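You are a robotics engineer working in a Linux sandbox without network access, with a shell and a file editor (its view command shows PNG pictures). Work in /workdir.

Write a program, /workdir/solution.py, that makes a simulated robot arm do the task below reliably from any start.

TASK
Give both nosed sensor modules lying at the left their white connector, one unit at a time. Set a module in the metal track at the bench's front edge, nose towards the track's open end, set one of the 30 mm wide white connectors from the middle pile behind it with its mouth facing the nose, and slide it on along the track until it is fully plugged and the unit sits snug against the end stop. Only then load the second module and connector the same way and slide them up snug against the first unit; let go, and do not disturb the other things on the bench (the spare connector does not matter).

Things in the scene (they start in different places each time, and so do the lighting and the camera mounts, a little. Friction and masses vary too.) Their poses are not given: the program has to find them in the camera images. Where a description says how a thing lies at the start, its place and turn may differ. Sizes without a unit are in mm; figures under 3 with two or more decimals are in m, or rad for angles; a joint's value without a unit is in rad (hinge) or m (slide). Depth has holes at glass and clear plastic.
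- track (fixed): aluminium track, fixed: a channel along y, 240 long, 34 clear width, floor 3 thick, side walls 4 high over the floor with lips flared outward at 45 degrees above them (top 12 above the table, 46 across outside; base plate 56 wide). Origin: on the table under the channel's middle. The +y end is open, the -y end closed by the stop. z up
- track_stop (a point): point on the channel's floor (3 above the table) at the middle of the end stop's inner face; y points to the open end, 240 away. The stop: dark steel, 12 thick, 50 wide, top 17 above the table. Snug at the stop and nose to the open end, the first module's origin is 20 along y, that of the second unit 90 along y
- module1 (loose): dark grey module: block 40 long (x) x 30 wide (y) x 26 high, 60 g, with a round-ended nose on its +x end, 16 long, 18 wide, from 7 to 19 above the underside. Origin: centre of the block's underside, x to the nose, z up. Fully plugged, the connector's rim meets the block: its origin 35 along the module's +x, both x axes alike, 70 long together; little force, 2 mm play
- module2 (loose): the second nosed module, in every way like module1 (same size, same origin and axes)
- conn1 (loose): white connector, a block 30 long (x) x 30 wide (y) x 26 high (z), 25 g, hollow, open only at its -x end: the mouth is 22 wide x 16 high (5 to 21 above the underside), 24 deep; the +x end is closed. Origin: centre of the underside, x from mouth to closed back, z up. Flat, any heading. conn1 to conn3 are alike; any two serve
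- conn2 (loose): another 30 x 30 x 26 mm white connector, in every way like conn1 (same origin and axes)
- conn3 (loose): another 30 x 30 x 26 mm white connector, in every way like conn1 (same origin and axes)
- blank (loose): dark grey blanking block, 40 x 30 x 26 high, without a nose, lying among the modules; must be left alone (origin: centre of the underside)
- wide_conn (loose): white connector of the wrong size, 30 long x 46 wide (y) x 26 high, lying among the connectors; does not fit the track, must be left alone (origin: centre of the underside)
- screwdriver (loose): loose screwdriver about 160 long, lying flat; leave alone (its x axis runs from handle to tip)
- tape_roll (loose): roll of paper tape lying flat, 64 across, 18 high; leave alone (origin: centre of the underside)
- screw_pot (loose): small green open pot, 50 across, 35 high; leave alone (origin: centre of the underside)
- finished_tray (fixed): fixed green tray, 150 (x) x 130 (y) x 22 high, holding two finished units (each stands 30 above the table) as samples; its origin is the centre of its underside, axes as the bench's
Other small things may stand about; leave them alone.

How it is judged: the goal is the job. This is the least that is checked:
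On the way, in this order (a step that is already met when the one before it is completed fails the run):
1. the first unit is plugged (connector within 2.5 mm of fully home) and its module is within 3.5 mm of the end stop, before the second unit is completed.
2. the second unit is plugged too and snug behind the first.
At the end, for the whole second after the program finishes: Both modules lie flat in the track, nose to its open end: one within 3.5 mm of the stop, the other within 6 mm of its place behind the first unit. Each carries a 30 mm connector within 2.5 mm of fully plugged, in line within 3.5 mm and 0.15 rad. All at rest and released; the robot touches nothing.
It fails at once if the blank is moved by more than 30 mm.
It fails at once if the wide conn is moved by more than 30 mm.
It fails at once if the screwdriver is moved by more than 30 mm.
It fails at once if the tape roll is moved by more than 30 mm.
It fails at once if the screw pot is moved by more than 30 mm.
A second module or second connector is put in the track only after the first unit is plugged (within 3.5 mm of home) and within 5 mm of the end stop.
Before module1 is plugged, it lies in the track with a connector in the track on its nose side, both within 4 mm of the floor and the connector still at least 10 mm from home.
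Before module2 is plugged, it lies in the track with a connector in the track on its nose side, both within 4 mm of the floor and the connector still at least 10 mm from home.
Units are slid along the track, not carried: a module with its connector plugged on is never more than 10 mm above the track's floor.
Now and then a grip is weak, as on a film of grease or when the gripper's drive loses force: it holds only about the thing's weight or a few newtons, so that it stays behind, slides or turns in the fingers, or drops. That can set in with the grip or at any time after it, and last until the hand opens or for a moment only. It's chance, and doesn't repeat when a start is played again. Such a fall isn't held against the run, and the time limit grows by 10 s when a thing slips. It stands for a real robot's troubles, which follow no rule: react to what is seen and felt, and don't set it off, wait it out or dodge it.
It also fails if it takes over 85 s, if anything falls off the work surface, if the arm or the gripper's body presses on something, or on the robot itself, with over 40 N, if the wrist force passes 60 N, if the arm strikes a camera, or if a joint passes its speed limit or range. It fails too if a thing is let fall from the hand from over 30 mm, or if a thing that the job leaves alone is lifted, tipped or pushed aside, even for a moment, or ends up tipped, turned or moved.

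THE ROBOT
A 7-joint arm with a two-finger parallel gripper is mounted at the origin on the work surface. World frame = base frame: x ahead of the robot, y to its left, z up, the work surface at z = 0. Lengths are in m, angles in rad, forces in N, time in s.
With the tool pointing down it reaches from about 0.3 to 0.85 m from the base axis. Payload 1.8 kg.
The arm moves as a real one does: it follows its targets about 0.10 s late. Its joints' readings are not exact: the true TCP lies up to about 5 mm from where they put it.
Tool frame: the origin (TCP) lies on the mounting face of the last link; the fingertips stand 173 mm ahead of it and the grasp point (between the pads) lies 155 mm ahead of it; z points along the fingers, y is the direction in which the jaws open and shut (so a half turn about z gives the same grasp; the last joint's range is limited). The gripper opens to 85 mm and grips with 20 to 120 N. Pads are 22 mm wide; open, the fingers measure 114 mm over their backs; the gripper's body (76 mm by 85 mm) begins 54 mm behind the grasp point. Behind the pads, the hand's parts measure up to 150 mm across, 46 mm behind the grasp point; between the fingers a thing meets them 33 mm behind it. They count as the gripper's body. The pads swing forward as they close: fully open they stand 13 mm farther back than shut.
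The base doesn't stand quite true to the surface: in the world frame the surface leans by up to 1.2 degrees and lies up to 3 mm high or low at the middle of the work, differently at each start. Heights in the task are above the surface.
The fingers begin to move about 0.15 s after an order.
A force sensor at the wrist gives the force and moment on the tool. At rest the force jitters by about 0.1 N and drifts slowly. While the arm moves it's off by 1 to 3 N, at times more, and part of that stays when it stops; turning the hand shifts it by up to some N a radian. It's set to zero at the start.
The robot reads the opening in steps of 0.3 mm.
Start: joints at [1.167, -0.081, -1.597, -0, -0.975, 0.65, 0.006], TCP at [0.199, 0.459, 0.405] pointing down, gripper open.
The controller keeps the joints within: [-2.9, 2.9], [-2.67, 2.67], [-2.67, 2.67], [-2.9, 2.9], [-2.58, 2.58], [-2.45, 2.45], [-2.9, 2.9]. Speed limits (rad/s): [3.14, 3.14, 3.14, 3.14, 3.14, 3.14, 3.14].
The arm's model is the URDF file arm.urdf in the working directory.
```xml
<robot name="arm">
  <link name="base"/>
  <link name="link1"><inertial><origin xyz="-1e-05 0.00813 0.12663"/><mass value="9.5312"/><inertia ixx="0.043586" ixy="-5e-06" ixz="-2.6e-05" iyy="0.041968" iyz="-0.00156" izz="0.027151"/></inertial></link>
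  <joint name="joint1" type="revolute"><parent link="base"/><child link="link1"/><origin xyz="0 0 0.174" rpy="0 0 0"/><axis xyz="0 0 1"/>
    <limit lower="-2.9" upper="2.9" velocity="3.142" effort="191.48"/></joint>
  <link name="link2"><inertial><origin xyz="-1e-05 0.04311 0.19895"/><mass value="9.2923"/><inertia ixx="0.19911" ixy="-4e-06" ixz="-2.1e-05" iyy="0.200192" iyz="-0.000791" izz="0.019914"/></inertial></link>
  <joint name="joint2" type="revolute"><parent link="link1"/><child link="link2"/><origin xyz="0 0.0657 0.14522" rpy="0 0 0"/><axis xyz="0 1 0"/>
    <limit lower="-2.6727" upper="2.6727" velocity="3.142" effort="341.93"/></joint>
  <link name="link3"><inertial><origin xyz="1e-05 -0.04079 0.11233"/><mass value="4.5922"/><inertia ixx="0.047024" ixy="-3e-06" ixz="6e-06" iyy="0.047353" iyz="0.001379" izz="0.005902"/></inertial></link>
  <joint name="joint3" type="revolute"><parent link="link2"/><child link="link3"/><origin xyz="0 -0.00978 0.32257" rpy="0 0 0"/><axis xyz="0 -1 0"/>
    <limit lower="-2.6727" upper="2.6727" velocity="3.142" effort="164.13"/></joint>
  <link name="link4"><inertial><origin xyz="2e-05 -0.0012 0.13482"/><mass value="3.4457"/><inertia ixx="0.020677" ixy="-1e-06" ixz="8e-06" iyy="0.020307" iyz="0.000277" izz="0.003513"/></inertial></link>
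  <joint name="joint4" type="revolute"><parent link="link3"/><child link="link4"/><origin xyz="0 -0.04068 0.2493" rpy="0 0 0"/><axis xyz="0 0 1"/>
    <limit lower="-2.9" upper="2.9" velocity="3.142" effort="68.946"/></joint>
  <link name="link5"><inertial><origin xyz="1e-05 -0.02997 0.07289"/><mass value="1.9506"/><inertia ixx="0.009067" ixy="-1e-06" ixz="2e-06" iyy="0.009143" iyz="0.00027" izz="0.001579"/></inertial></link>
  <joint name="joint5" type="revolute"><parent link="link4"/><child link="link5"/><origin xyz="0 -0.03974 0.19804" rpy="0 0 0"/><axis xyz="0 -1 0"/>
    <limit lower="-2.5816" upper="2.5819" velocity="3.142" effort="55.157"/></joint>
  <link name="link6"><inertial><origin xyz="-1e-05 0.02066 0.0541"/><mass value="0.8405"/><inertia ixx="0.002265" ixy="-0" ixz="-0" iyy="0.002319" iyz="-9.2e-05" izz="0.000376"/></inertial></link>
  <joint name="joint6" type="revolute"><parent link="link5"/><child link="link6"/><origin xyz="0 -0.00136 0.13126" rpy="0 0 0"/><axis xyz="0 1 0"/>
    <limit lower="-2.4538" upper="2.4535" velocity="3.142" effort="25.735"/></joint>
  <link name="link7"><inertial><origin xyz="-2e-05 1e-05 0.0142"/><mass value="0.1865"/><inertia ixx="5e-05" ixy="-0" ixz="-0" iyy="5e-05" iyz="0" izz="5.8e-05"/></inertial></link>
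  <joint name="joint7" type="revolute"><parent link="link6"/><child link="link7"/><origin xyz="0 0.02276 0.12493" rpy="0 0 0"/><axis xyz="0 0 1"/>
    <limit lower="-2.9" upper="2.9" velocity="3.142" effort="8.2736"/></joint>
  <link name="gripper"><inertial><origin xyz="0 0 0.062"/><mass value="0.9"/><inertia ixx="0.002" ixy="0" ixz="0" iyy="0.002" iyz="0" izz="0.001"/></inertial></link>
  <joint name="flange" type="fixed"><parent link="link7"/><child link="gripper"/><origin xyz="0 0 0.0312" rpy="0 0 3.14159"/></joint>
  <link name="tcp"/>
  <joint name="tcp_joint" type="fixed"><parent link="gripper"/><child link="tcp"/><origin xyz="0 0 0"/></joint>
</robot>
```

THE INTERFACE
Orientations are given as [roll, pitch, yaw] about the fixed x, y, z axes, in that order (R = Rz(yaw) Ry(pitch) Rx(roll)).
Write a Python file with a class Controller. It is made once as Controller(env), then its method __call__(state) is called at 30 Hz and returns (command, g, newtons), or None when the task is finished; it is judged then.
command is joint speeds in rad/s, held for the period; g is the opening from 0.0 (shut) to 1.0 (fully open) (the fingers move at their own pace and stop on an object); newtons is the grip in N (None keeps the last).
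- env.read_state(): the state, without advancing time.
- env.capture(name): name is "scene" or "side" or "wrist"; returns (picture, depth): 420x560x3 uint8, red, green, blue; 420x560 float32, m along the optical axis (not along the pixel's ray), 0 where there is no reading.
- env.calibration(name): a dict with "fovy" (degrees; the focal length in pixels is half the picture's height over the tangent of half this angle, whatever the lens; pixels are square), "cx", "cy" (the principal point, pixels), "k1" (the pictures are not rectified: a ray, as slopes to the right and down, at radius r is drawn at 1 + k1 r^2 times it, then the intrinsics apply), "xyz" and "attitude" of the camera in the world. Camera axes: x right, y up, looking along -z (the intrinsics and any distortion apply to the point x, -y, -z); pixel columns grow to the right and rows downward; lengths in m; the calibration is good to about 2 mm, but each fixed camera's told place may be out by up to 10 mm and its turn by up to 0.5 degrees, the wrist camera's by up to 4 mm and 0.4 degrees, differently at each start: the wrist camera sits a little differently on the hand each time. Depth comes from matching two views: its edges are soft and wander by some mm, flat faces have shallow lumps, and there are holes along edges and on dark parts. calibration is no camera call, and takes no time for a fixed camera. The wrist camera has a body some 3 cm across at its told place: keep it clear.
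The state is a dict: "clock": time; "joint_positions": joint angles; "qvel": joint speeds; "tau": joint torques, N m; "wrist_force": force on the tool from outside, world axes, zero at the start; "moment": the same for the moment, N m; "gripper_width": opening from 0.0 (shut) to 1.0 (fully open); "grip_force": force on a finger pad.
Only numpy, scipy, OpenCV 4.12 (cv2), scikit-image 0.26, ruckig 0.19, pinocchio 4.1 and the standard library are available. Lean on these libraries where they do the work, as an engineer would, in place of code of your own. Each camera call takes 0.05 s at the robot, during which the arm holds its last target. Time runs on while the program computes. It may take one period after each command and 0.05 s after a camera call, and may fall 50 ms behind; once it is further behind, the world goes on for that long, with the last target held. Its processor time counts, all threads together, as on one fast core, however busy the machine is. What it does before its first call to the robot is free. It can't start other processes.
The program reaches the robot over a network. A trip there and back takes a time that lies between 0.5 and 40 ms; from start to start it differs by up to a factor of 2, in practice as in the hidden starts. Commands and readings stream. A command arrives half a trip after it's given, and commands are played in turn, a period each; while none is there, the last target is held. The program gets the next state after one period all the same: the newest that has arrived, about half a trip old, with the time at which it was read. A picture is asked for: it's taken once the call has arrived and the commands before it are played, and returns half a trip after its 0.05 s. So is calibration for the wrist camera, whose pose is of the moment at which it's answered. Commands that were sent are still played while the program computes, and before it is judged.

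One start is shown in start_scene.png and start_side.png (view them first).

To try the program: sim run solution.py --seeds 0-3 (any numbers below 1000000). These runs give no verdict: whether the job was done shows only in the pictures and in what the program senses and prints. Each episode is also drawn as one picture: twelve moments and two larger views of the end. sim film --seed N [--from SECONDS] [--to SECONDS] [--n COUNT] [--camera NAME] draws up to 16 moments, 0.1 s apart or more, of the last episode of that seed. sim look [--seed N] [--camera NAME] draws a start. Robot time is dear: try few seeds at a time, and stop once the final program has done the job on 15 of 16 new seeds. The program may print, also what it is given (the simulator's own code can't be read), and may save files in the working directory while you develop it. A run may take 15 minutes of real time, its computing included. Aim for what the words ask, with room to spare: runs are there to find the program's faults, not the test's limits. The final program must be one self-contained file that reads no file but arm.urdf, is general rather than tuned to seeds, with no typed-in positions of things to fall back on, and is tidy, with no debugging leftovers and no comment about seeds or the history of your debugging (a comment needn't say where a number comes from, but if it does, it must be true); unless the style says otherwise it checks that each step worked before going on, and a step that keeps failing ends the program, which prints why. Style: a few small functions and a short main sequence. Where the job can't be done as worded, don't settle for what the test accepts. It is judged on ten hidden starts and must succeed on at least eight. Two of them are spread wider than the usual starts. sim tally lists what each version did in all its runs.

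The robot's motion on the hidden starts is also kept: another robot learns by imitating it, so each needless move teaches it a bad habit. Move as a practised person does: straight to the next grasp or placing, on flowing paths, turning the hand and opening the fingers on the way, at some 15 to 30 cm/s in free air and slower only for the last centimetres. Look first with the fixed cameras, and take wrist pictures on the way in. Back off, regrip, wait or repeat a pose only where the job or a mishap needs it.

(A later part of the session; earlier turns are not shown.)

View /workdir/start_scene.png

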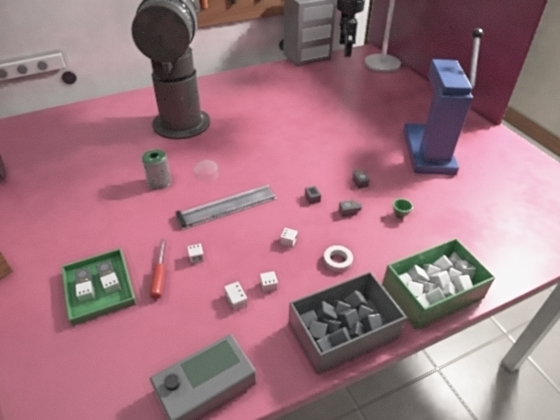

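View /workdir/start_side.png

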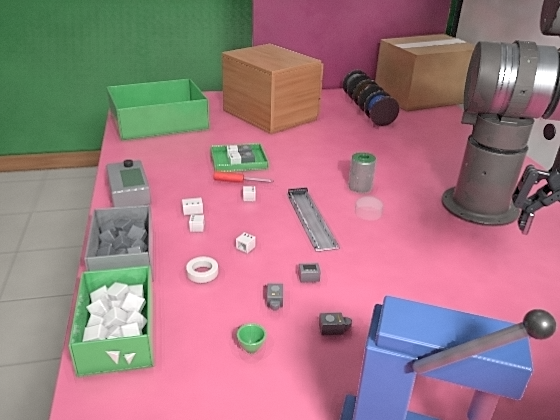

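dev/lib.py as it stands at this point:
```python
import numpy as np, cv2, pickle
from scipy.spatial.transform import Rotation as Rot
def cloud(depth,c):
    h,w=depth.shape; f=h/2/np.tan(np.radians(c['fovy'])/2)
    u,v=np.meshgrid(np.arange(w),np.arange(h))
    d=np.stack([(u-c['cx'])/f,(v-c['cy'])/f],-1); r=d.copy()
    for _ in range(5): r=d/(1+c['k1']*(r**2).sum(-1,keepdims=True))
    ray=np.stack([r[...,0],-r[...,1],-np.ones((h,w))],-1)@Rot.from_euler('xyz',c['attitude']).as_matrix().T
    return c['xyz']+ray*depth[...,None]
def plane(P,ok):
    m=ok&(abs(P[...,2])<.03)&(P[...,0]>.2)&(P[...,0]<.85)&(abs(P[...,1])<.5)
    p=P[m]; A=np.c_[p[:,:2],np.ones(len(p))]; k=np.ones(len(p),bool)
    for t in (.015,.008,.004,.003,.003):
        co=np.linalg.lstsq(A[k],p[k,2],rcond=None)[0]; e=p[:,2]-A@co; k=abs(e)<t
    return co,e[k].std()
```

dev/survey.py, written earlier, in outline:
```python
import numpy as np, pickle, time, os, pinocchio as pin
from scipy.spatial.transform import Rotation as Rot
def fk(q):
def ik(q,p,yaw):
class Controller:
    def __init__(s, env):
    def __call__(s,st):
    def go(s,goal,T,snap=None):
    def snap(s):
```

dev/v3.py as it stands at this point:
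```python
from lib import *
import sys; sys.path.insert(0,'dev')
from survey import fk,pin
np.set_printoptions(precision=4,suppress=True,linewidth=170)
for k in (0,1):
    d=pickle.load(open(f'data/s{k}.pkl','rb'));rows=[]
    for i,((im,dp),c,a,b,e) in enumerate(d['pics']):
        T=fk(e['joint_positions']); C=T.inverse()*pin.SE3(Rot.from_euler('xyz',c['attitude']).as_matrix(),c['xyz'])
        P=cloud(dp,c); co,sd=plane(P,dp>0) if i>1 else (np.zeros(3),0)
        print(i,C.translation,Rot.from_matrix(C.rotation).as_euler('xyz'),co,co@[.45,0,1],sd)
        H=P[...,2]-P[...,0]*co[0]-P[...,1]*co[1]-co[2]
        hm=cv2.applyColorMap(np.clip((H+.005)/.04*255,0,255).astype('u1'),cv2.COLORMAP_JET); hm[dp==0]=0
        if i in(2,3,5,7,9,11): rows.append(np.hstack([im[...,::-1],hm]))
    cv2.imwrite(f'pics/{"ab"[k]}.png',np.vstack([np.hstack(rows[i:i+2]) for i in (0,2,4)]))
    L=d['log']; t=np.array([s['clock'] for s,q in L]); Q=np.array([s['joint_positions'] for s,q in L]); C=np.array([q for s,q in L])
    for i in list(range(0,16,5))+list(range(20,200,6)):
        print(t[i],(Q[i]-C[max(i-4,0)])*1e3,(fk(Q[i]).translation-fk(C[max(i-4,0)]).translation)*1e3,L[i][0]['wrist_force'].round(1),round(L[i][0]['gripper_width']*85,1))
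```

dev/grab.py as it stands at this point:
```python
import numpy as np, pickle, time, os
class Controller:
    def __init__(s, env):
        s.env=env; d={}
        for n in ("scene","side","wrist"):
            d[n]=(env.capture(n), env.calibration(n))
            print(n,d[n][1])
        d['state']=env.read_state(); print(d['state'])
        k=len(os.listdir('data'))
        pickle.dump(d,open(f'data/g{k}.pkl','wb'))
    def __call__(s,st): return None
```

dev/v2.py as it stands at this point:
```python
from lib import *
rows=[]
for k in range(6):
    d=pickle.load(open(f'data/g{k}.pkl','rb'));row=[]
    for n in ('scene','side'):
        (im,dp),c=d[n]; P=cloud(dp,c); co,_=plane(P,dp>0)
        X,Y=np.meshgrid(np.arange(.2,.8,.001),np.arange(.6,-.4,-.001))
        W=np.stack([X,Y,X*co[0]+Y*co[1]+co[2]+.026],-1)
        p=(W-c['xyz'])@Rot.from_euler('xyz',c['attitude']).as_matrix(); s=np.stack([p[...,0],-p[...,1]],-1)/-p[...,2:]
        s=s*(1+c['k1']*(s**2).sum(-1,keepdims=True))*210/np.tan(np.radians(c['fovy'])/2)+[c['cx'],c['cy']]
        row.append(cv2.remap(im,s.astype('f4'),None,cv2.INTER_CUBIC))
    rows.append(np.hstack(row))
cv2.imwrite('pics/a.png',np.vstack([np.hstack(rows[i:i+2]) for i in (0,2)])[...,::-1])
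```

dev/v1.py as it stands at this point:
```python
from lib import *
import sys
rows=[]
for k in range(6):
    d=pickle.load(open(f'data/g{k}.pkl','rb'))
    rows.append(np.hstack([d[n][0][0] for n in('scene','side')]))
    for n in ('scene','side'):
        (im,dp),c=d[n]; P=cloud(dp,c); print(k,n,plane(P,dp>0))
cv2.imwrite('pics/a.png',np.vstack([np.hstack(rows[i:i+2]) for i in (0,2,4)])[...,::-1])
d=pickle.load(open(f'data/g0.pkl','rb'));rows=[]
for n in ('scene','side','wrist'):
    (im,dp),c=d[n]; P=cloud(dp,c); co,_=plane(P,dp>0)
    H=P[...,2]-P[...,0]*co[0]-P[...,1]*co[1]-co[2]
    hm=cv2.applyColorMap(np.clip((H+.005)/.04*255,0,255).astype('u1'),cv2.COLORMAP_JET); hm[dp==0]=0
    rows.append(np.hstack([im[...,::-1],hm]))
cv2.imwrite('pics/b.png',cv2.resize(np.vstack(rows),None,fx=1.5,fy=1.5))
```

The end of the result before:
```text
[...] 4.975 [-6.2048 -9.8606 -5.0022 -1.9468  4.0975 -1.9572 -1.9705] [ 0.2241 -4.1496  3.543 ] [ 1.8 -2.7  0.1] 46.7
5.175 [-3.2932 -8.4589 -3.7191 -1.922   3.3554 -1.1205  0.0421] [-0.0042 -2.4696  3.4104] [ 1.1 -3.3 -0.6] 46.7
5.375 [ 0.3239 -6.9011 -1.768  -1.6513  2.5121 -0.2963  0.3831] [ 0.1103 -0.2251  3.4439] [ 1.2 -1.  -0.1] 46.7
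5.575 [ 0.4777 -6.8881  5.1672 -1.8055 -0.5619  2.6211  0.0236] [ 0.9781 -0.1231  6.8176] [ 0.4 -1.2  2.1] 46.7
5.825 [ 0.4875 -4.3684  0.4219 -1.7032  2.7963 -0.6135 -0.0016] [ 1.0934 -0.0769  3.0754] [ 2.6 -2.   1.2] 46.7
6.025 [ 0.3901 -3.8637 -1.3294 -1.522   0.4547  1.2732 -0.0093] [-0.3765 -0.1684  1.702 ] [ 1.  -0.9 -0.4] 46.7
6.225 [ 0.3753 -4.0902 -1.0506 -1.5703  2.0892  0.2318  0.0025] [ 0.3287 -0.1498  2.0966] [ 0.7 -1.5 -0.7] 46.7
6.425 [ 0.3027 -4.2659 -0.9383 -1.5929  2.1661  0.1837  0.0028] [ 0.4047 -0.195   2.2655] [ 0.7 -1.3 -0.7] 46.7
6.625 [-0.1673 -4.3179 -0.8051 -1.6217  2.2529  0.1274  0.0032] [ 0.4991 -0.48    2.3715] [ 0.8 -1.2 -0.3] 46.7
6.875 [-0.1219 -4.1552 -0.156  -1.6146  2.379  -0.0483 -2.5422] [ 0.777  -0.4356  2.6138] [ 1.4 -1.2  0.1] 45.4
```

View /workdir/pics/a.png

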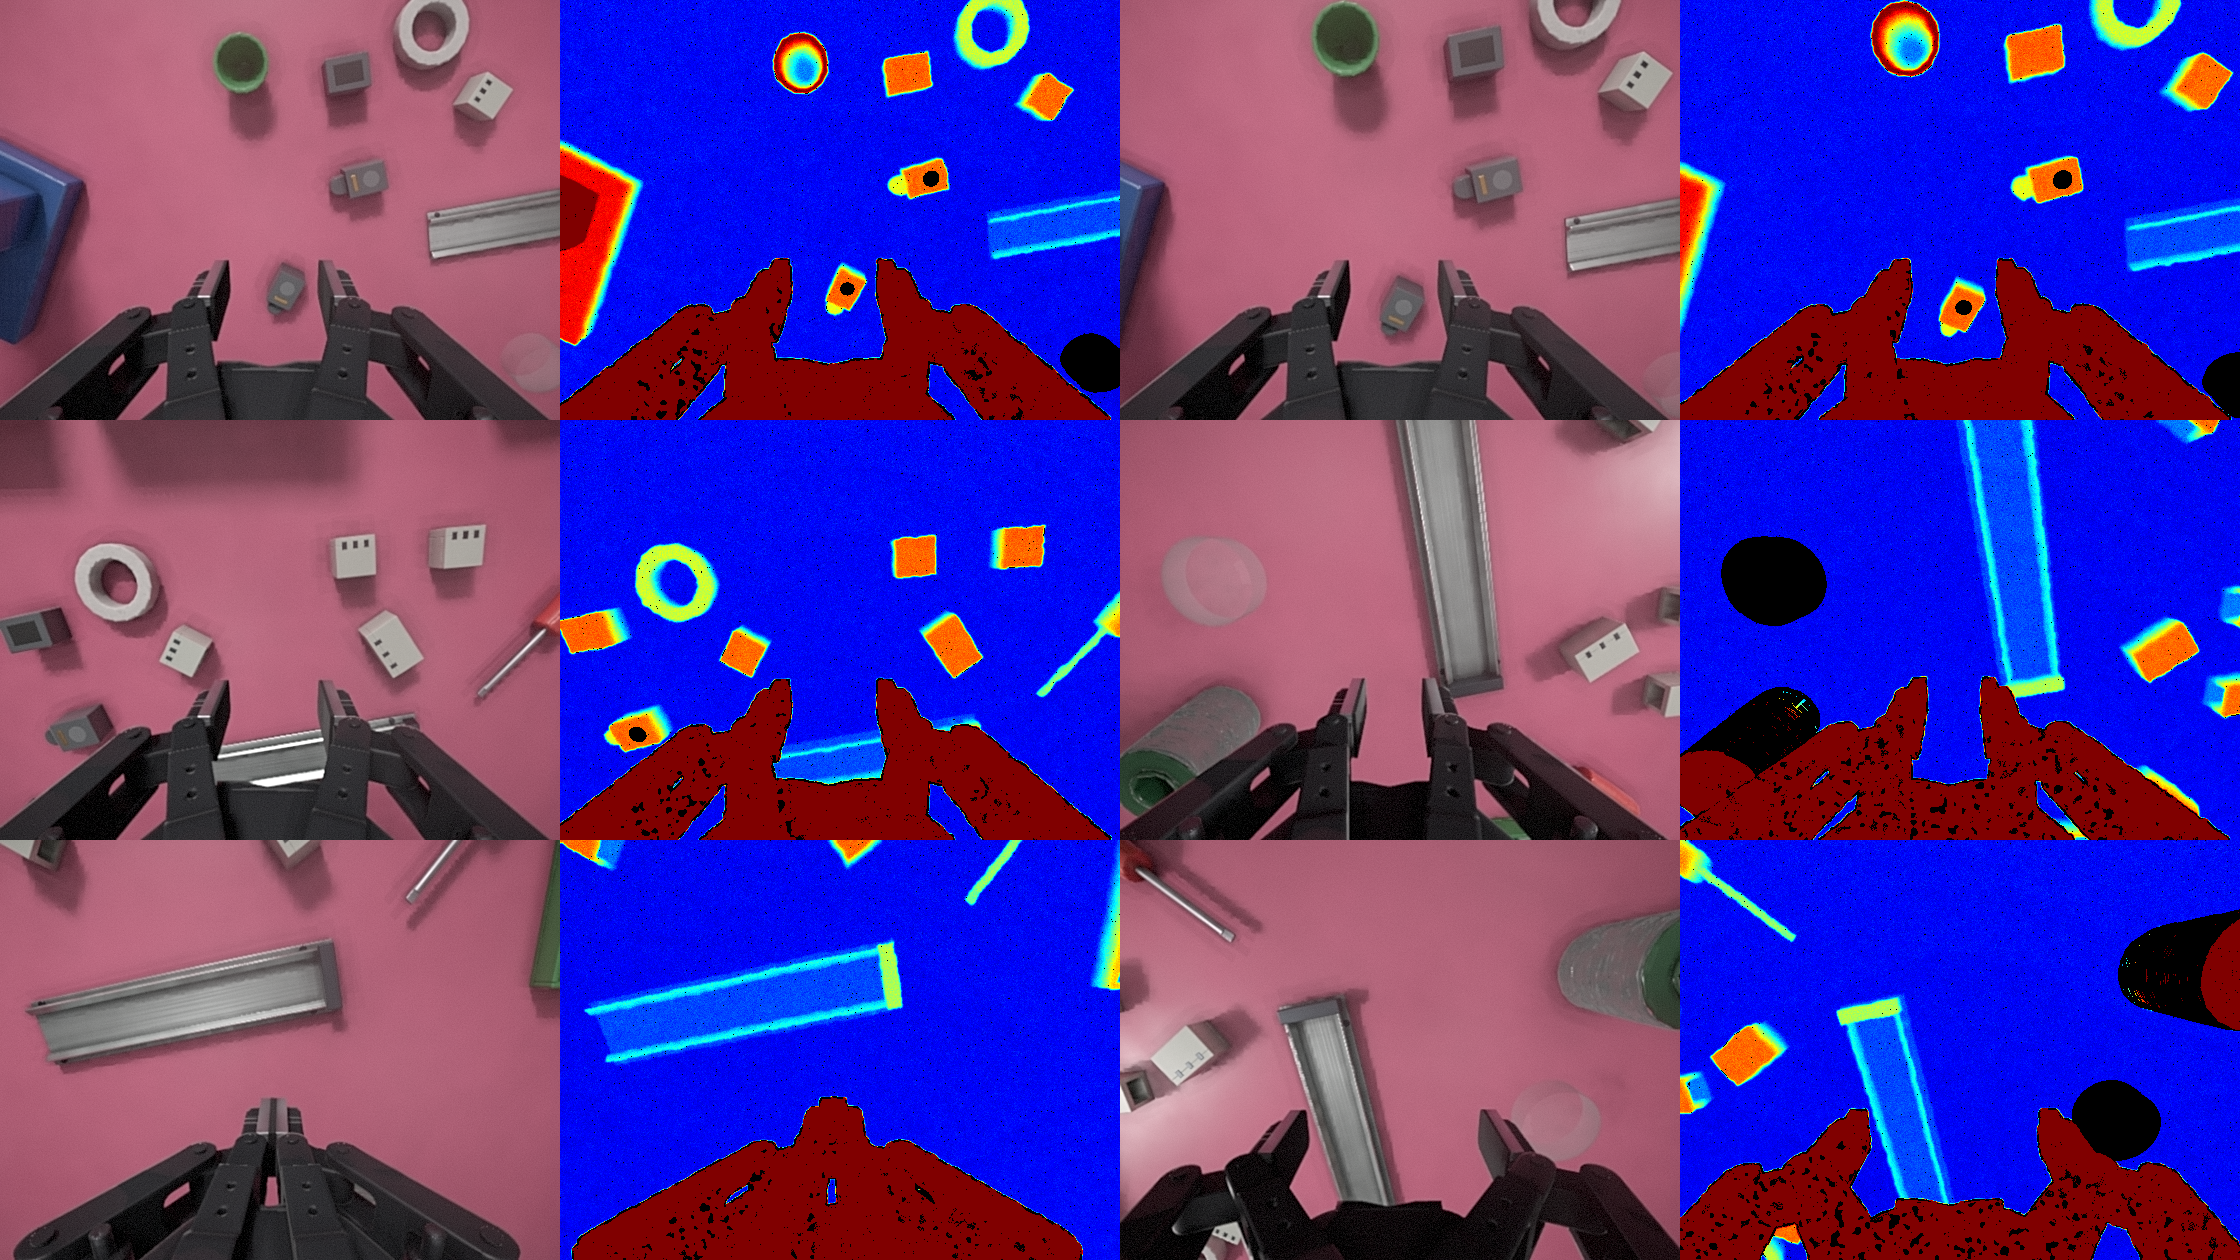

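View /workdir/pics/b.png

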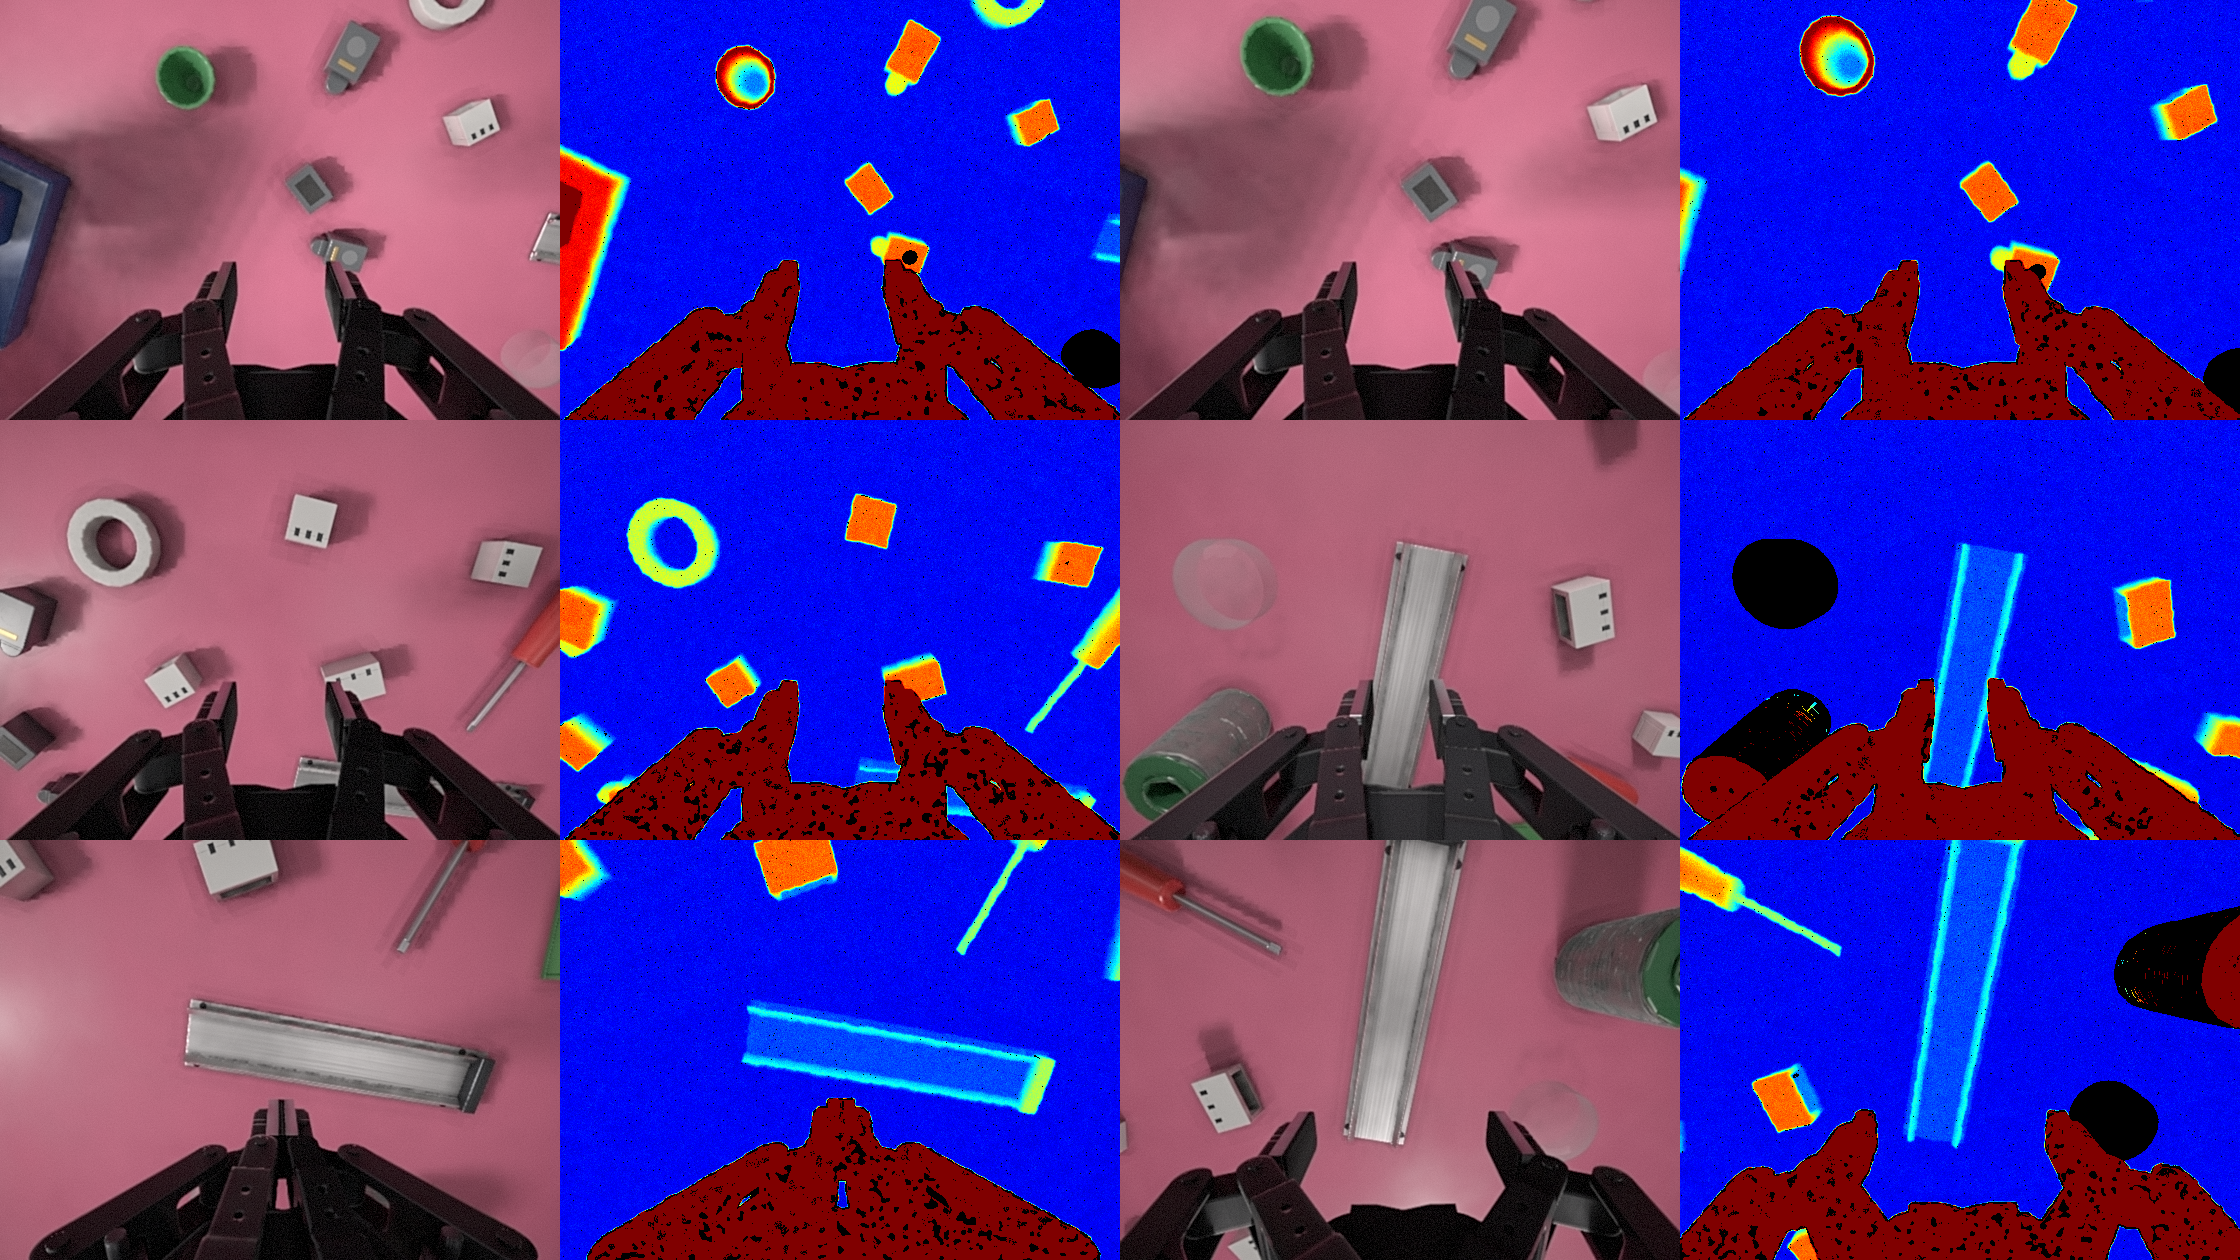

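```bash
cd /workdir; cat > dev/v4.py <<'E'
from lib import *
import sys; sys.path.insert(0,'dev')
from survey import fk,pin,ik
np.set_printoptions(precision=4,suppress=True,linewidth=170)
Cm=pin.SE3(Rot.from_euler('xyz',[2.8445,-.0013,1.5703]).as_matrix(),np.array([.0763,.00045,.0314]))
def cal(c,T): return dict(c,xyz=T.translation,attitude=Rot.from_matrix(T.rotation).as_euler('xyz'))
for k in (0,1):
    d=pickle.load(open(f'data/s{k}.pkl','rb'))
    for i,((im,dp),c,a,b,e) in enumerate(d['pics']):
        if i<2: continue
        T=fk(a['joint_positions']); co,sd=plane(cloud(dp,cal(c,T*Cm)),dp>0)
        print(i,round(b['clock']-a['clock'],4),co@[*T.translation[:2],1]*1e3,(fk(a['joint_positions']+a['qvel']*.01).translation-T.translation)[2]*1e3)
    L=d['log']; Q=np.array([s['joint_positions'] for s,q in L]); C=np.array([q for s,q in L]); C=C-d['pics'][0][2]['joint_positions']+Q[0]
    print(Q[0])
    for i in range(5,len(Q),12): print(i,(fk(Q[i]).translation-fk(C[max(i-4,0)]).translation)*1e3,(Q[i]-C[i-4])*1e3)
rows=[]
for k in range(6):
    d=pickle.load(open(f'data/g{k}.pkl','rb')); (im,dp),c=d['wrist']
    P=cloud(dp,cal(c,Cm))[(dp>0)&(dp<.2)]*1e3; P=P[P[:,2]>110]
    A=np.zeros((420,900,3),'u1')
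    col=cv2.applyColorMap(np.clip((P[:,0]+20)*6,0,255).astype('u1')[:,None],cv2.COLORMAP_JET)[:,0]
    ok=(abs(P[:,1])<70)&(P[:,2]<175)&(abs(P[:,0])<24)
    A[((P[ok,2]-110)*6).astype(int),((P[ok,1]+70)*4.2).astype(int)]=col[ok]
    A[((P[ok,2]-110)*6).astype(int),((P[ok,0]+25)*6+600).astype(int)]=np.where(P[ok,1:2]>0,[0,255,0],[0,0,255])
    A[300,:]=128; A[:,[294,750,816,684,int(27.5*4.2),int(112.5*4.2)]]=128
    rows.append(A)
cv2.imwrite('pics/a.png',np.vstack([np.hstack(rows[i:i+2]) for i in (0,2,4)]))
# height map + decals
d=pickle.load(open('data/g1.pkl','rb')); Hm=np.zeros((700,600),'f4')
for n in ('scene','side'):
    (im,dp),c=d[n]; P=cloud(dp,c)[dp>0]; P=P[(P[:,0]>-.1)&(P[:,0]<1.09)&(abs(P[:,1]-.2)<.69)]
    np.maximum.at(Hm,(((.9-P[:,1])*500).astype(int),((P[:,0]+.1)*500).astype(int)),P[:,2])
hm=cv2.applyColorMap(np.clip(Hm/.4*255,0,255).astype('u1'),cv2.COLORMAP_JET); hm[::50]=90; hm[:,::50]=90
d=pickle.load(open('data/s1.pkl','rb')); o=[]
for i,(x0,y0) in ((3,(.52,.12)),(5,(.52,-.15))):
    (im,dp),c,*_=d['pics'][i]; co,_=plane(cloud(dp,c),dp>0)
    X,Y=np.meshgrid(x0+np.arange(700)*.0003,y0+np.arange(700)[::-1]*.0003)
    W=np.stack([X,Y,X*co[0]+Y*co[1]+co[2]+.026],-1)
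    p=(W-c['xyz'])@Rot.from_euler('xyz',c['attitude']).as_matrix(); s=np.stack([p[...,0],-p[...,1]],-1)/-p[...,2:]
    s=s*(1+c['k1']*(s**2).sum(-1,keepdims=True))*210/np.tan(np.radians(c['fovy'])/2)+[c['cx'],c['cy']]
    o.append(cv2.remap(im,s.astype('f4'),None,cv2.INTER_CUBIC)[...,::-1])
cv2.imwrite('pics/b.png',np.hstack([hm]+o))
E
python dev/v4.py; sed -i "s/k=len(os.listdir('data'))/k=int(d['scene'][1]['xyz'][0]*1e7)%100000/; s/print(n,d\[n\]\[1\])/pass/; s/; print(d\['state'\])//; s/pickle.dump(d/print(k);pickle.dump(d/" dev/grab.py; sim run dev/grab.py --seeds 6-15 | grep -v peaks | paste - - -
```

View /workdir/pics/a.png

View /workdir/pics/b.png

```text
2 0.05 2.6437188416588637 -1.3354554307033473
3 0.0584 2.630909700724172 0.08015134974109772
4 0.05 0.9255653648986726 -1.2468567027675292
5 0.05 1.044360540507763 0.07190732587197823
6 0.05 4.139780023837774 -1.4829341428164167
7 0.05 4.17661431774687 -0.008970321561274641
8 0.05 4.184443092591736 -1.1250466163899575
9 0.05 4.278591519896918 -0.00029420617342346134
10 0.05 4.307884520707319 -1.0498256827882746
11 0.0584 4.369471431868886 6.968470073198674e-05
[ 1.1673 -0.0758 -1.6091  0.0013 -0.9773  0.6505  0.0062]
5 [-0.0148  0.6521  2.3065] [-0.3359  1.9553  6.753   1.6523 -3.0703  2.5781 -0.6277]
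17 [1.2709 1.544  6.9691] [-0.6615 -4.82    8.445  -0.8873  1.2115  0.3087 -0.1626]
29 [ 3.5716  3.4329 12.5729] [-2.938  -6.1608 17.4689 -0.8529  3.0675 -0.67    5.6316]
41 [ 5.1625  0.3105 11.4714] [-6.5728 -9.1916 12.4432 -1.5488  2.8348 -0.466   8.159 ]
53 [ 4.6849 -0.0956  9.7352] [-4.2707 -6.6379 11.1829 -1.8636  2.5486 -0.423   3.6501]
65 [3.0238 1.716  9.9777] [ 0.4559 -7.2688 10.8514 -1.6515  1.8938  0.1731 -0.4778]
77 [4.6808 2.9333 9.1142] [ 0.7059 -4.3128 12.1947 -1.6888  4.3928 -1.9768  0.1204]
89 [4.0258 2.0186 8.0351] [-0.0967 -4.0158 10.8296 -1.5602  2.3964 -0.1559  0.0613]
101 [4.1642 2.0268 8.2327] [-0.1834 -4.1319 11.0621 -1.6301  2.533  -0.1806  0.0747]
113 [5.8193 1.556  9.5691] [-2.3689 -4.6399 12.8734 -1.3506  4.0644 -1.337  -3.3835]
125 [ 4.7621 -3.0402  6.6925] [-7.5117 -5.407   6.5544 -1.4182  3.3514 -1.2596 -7.4354]
137 [ 4.1158 -4.0616  9.769 ] [-7.1161 -9.6459  7.3382 -1.902   3.7828 -1.7862 -3.4832]
149 [ 3.6084 -1.1162  9.425 ] [-1.4032 -7.1496  9.3134 -1.8416  2.8781 -0.797   0.5175]
161 [ 3.473  -0.0391  3.6083] [ 0.2159 -0.2371  5.9371 -1.4165  4.9384 -1.6573 -0.064 ]
173 [5.0669 0.0262 9.3284] [ 0.3197 -4.7701 12.1704 -1.7833  2.4858 -0.2575 -0.0054]
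185 [4.9006 0.035  8.9634] [ 0.3142 -4.5232 11.7603 -1.6982  2.458  -0.1859 -0.0649]
197 [ 4.8229 -0.507   9.1293] [-0.6084 -5.031  11.5295 -1.5905  2.3027 -0.1997 -7.8672]
209 [ 3.4606 -1.3956 10.1763] [ -1.8871 -11.2863   7.1756  -1.6328   2.2719  -0.5576 -24.5909]
221 [ 4.7072 -1.9842 12.0012] [ -2.6083 -14.9962   8.385   -1.7318   5.6789  -3.2269 -19.3838]
233 [ 5.6092 -1.6115 12.1124] [ -0.9722 -12.4043  11.9252  -1.7955   6.2612  -3.6685   0.0952]
245 [ 3.3891 -1.0055 10.4791] [ -0.2106 -10.2176  11.6336  -1.7636   0.5436   1.631   -0.0272]
257 [ 3.7644 -0.9182  7.0389] [-0.2824 -4.2232 10.1776 -1.1423  0.6541  0.9932 -0.0791]
269 [ 4.656  -1.064   7.7209] [-0.2971 -4.6047 10.9494 -1.2172  2.3093 -0.0997 -0.0603]
281 [ 4.663  -1.0867  7.691 ] [-0.3125 -4.5516 10.927  -1.2776  2.3491 -0.1634  0.8211]
293 [ 5.3816 -1.1543  6.4868] [-0.2869 -3.241   9.0698 -1.1979  6.1007 -3.5834 19.1412]
305 [ 5.1946 -1.1284  6.8766] [-0.269  -3.5749  9.432  -1.2075  6.0198 -3.5685 19.1478]
317 [ 5.0619 -1.1175  6.7535] [-0.2642 -3.4809  9.0925 -1.2298  6.615  -3.9834  2.5689]
329 [ 4.4198 -1.0253  7.8499] [-0.2775 -4.4598 10.8156 -1.1846  3.7588 -1.6164 -0.457 ]
341 [ 4.0289 -0.9511  7.5133] [-0.3464 -4.7373 10.5827 -1.0173  1.1585  0.8083  0.0075]
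353 [ 4.9071 -1.0772  8.1818] [-0.2625 -4.9025 11.6007 -1.1937  2.3069 -0.1579  0.0378]
365 [ 4.77   -1.0845  8.0048] [-0.3354 -4.8184 11.3398 -1.1709  2.2161 -0.0634  0.0126]
377 [ 4.775  -1.038   5.1111] [-0.2205 -2.3153  7.1712 -1.1805  6.205  -3.6502 16.6523]
389 [ 4.7447 -1.0896  5.7381] [-0.3121 -2.8299  7.8912 -1.2264  5.9785 -3.5699 22.3612]
401 [ 4.6341 -1.0711  5.7294] [-0.3068 -2.7902  7.7404 -1.2056  6.4612 -3.8802  8.0953]
413 [ 4.085  -0.989   6.2518] [-0.2744 -3.3095  8.5617 -1.225   4.6804 -2.2369 -1.2466]
425 [ 5.4991 -1.2055  9.242 ] [-0.3172 -6.1148 12.3272 -1.2767  3.6879 -1.6032  0.0519]
437 [ 4.6712 -1.0641  7.8862] [-0.314  -4.7574 11.1757 -1.1801  2.1016 -0.001   0.0603]
449 [ 4.8922 -1.0889  8.1796] [-0.2727 -4.9098 11.5893 -1.231   2.3067 -0.0975  0.0792]
2 0.05 8.588867548293189 -1.2600244993262177
3 0.05 8.567180368316144 0.08119479785856365
4 0.05 5.555344092386673 -1.2486649841484954
5 0.05 5.549862333475346 0.07512958540462078
6 0.0584 6.138521168434254 -1.4656802097643418
7 0.05 4.911227152909563 -0.016754432896670668
8 0.05 4.826647020921438 -1.1242044509151006
9 0.05 4.823533861948143 -0.015667200123803404
10 0.05 4.786317237833801 -1.0304594643070208
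11 0.05 4.823794078436947 -0.008185424665407837
[ 1.1671 -0.0755 -1.5972  0.0013 -0.9773  0.6503  0.0062]
5 [0.1415 0.5006 2.248 ] [-0.5947  1.6325  6.2754  1.3751 -2.6701  2.674  -0.6687]
17 [ 0.5622 -0.1242  3.2202] [-0.6432 -5.2469  0.8618 -0.9243  1.571   0.4101 -0.2145]
29 [ 1.3853 -0.6617  2.7165] [-2.6286 -6.0978 -1.0529 -0.8587  2.7484 -0.2926  5.6673]
41 [ 2.4977 -2.6588  3.6446] [-6.3185 -9.98   -3.25   -1.6275  3.4408 -0.8044  8.1268]
53 [ 0.4137 -2.9588  0.6345] [-3.9405 -7.0115 -6.5822 -1.8638  2.6165 -0.2914  3.6033]
65 [-0.3587 -0.2536  3.135 ] [ 0.7209 -7.5955 -2.5817 -1.6676  2.0264  0.2714 -0.427 ]
77 [1.3478 0.9783 3.1708] [ 0.9537 -4.6178  0.3872 -1.7212  4.4419 -1.8202  0.0316]
89 [ 0.567  -0.1026  2.1495] [ 0.0052 -4.3201 -0.9661 -1.5664  2.3919  0.0495  0.0638]
101 [ 0.6902 -0.0618  2.355 ] [-0.0186 -4.4643 -0.7422 -1.638   2.5037 -0.0458  0.067 ]
113 [ 2.3278 -0.4229  3.5931] [-2.1584 -4.8875  0.9888 -1.3836  4.1807 -1.2213 -3.459 ]
125 [ 1.0968 -4.374   0.753 ] [-7.3161 -5.6817 -5.2633 -1.4553  3.408  -1.1966 -7.4876]
137 [ 0.4856 -4.4313  3.7811] [-6.8293 -9.9767 -4.5078 -1.8941  3.8466 -1.6668 -3.5098]
149 [ 0.0895 -1.1769  3.4219] [-1.1923 -7.4615 -2.5103 -1.8032  2.896  -0.6616  0.4774]
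161 [-0.3243 -0.1381 -2.3547] [ 0.406  -0.5205 -5.9145 -1.4285  4.9647 -1.5342 -0.0754]
173 [ 1.014  -0.0649  3.4142] [ 0.5154 -5.0399  0.3443 -1.7201  2.5126 -0.1349 -0.0522]
185 [ 0.8787 -0.3674  3.085 ] [ 0.0219 -4.8281 -0.0533 -1.7107  2.5392 -0.0576 -0.0883]
197 [ 0.7346 -0.5749  3.1718] [-0.3424 -5.2973 -0.3896 -1.6303  2.3641 -0.0273 -7.9072]
209 [-0.5988 -1.3813  4.189 ] [ -1.7593 -11.4917  -4.6895  -1.5608   2.3088  -0.4393 -24.6147]
221 [ 0.9003 -1.6557  5.9518] [ -2.4431 -15.2589  -3.4721  -1.7025   5.7619  -3.0863 -19.4247]
233 [ 2.0678 -1.0997  5.9432] [ -0.8749 -12.6128   0.0177  -1.7568   6.3282  -3.5      0.0275]
245 [-0.1893 -0.4423  4.435 ] [ -0.0385 -10.4923  -0.1781  -1.7479   0.6162   1.7853  -0.0865]
257 [-0.4018 -0.3214  1.1333] [-0.1635 -4.4914 -1.6662 -1.2205  0.7305  1.1049 -0.1075]
269 [ 0.4666 -0.4403  1.7741] [-0.1355 -4.8793 -0.9495 -1.2741  2.3333  0.0154 -0.1275]
281 [ 0.4696 -0.4523  1.7454] [-0.1461 -4.8288 -0.9726 -1.3023  2.3895  0.0139  0.8129]
293 [ 1.333  -0.5505  0.6355] [-0.1208 -3.5673 -2.6186 -1.2653  6.1009 -3.4202 19.0542]
305 [ 1.3898 -0.5826  0.9279] [-0.1527 -3.9021 -2.311  -1.2876  5.9956 -3.4599 19.1178]
317 [ 1.4704 -0.6052  0.7411] [-0.1637 -3.7751 -2.6578 -1.3002  6.5967 -3.8774  2.5107]
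329 [ 0.8519 -0.4992  1.7735] [-0.1471 -4.6931 -1.0017 -1.2388  3.7336 -1.4939 -0.5267]
341 [-0.036  -0.3706  1.6321] [-0.1981 -5.0087 -1.1887 -1.1569  1.2992  0.8811 -0.0745]
353 [ 0.7567 -0.4789  2.291 ] [-0.1409 -5.2058 -0.2083 -1.2619  2.3612 -0.0088 -0.0512]
365 [ 0.625  -0.4887  2.1444] [-0.1965 -5.111  -0.4029 -1.2769  2.2528  0.1563 -0.0002]
377 [ 0.5448 -0.4486 -0.9814] [-0.1374 -2.4988 -4.9346 -1.2606  6.3174 -3.536  16.6193]
389 [ 0.7375 -0.4915 -0.4968] [-0.1673 -2.9114 -4.2728 -1.2578  6.0894 -3.3995 22.3338]
401 [ 0.9188 -0.5179 -0.5623] [-0.1282 -2.8825 -4.4419 -1.3132  6.6408 -3.817   8.0499]
413 [ 0.445  -0.4481  0.0298] [-0.1351 -3.4931 -3.5234 -1.2743  4.7603 -2.0772 -1.3089]
425 [ 1.8421 -0.6551  3.5412] [-0.1044 -6.5027  0.8861 -1.425   4.1318 -1.8586  0.0573]
437 [ 0.5009 -0.4394  1.9656] [-0.1425 -5.0591 -0.7009 -1.2396  2.1849  0.1694  0.0105]
449 [ 0.7125 -0.4788  2.2254] [-0.1258 -5.1844 -0.324  -1.3114  2.3816  0.0358 -0.0019]
seed 6: ran (1.45 s)	  printed:	    77716
seed 7: ran (1.46 s)	  printed:	    8377
seed 8: ran (1.45 s)	  printed:	    50493
seed 9: ran (1.46 s)	  printed:	    93572
seed 10: ran (1.46 s)	  printed:	    76354
seed 11: ran (1.46 s)	  printed:	    26445
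seed 12: ran (1.45 s)	  printed:	    2108
seed 13: ran (1.46 s)	  printed:	    53682
seed 14: ran (1.45 s)	  printed:	    51949
seed 15: ran (1.45 s)	  printed:	    24632
10 run
```

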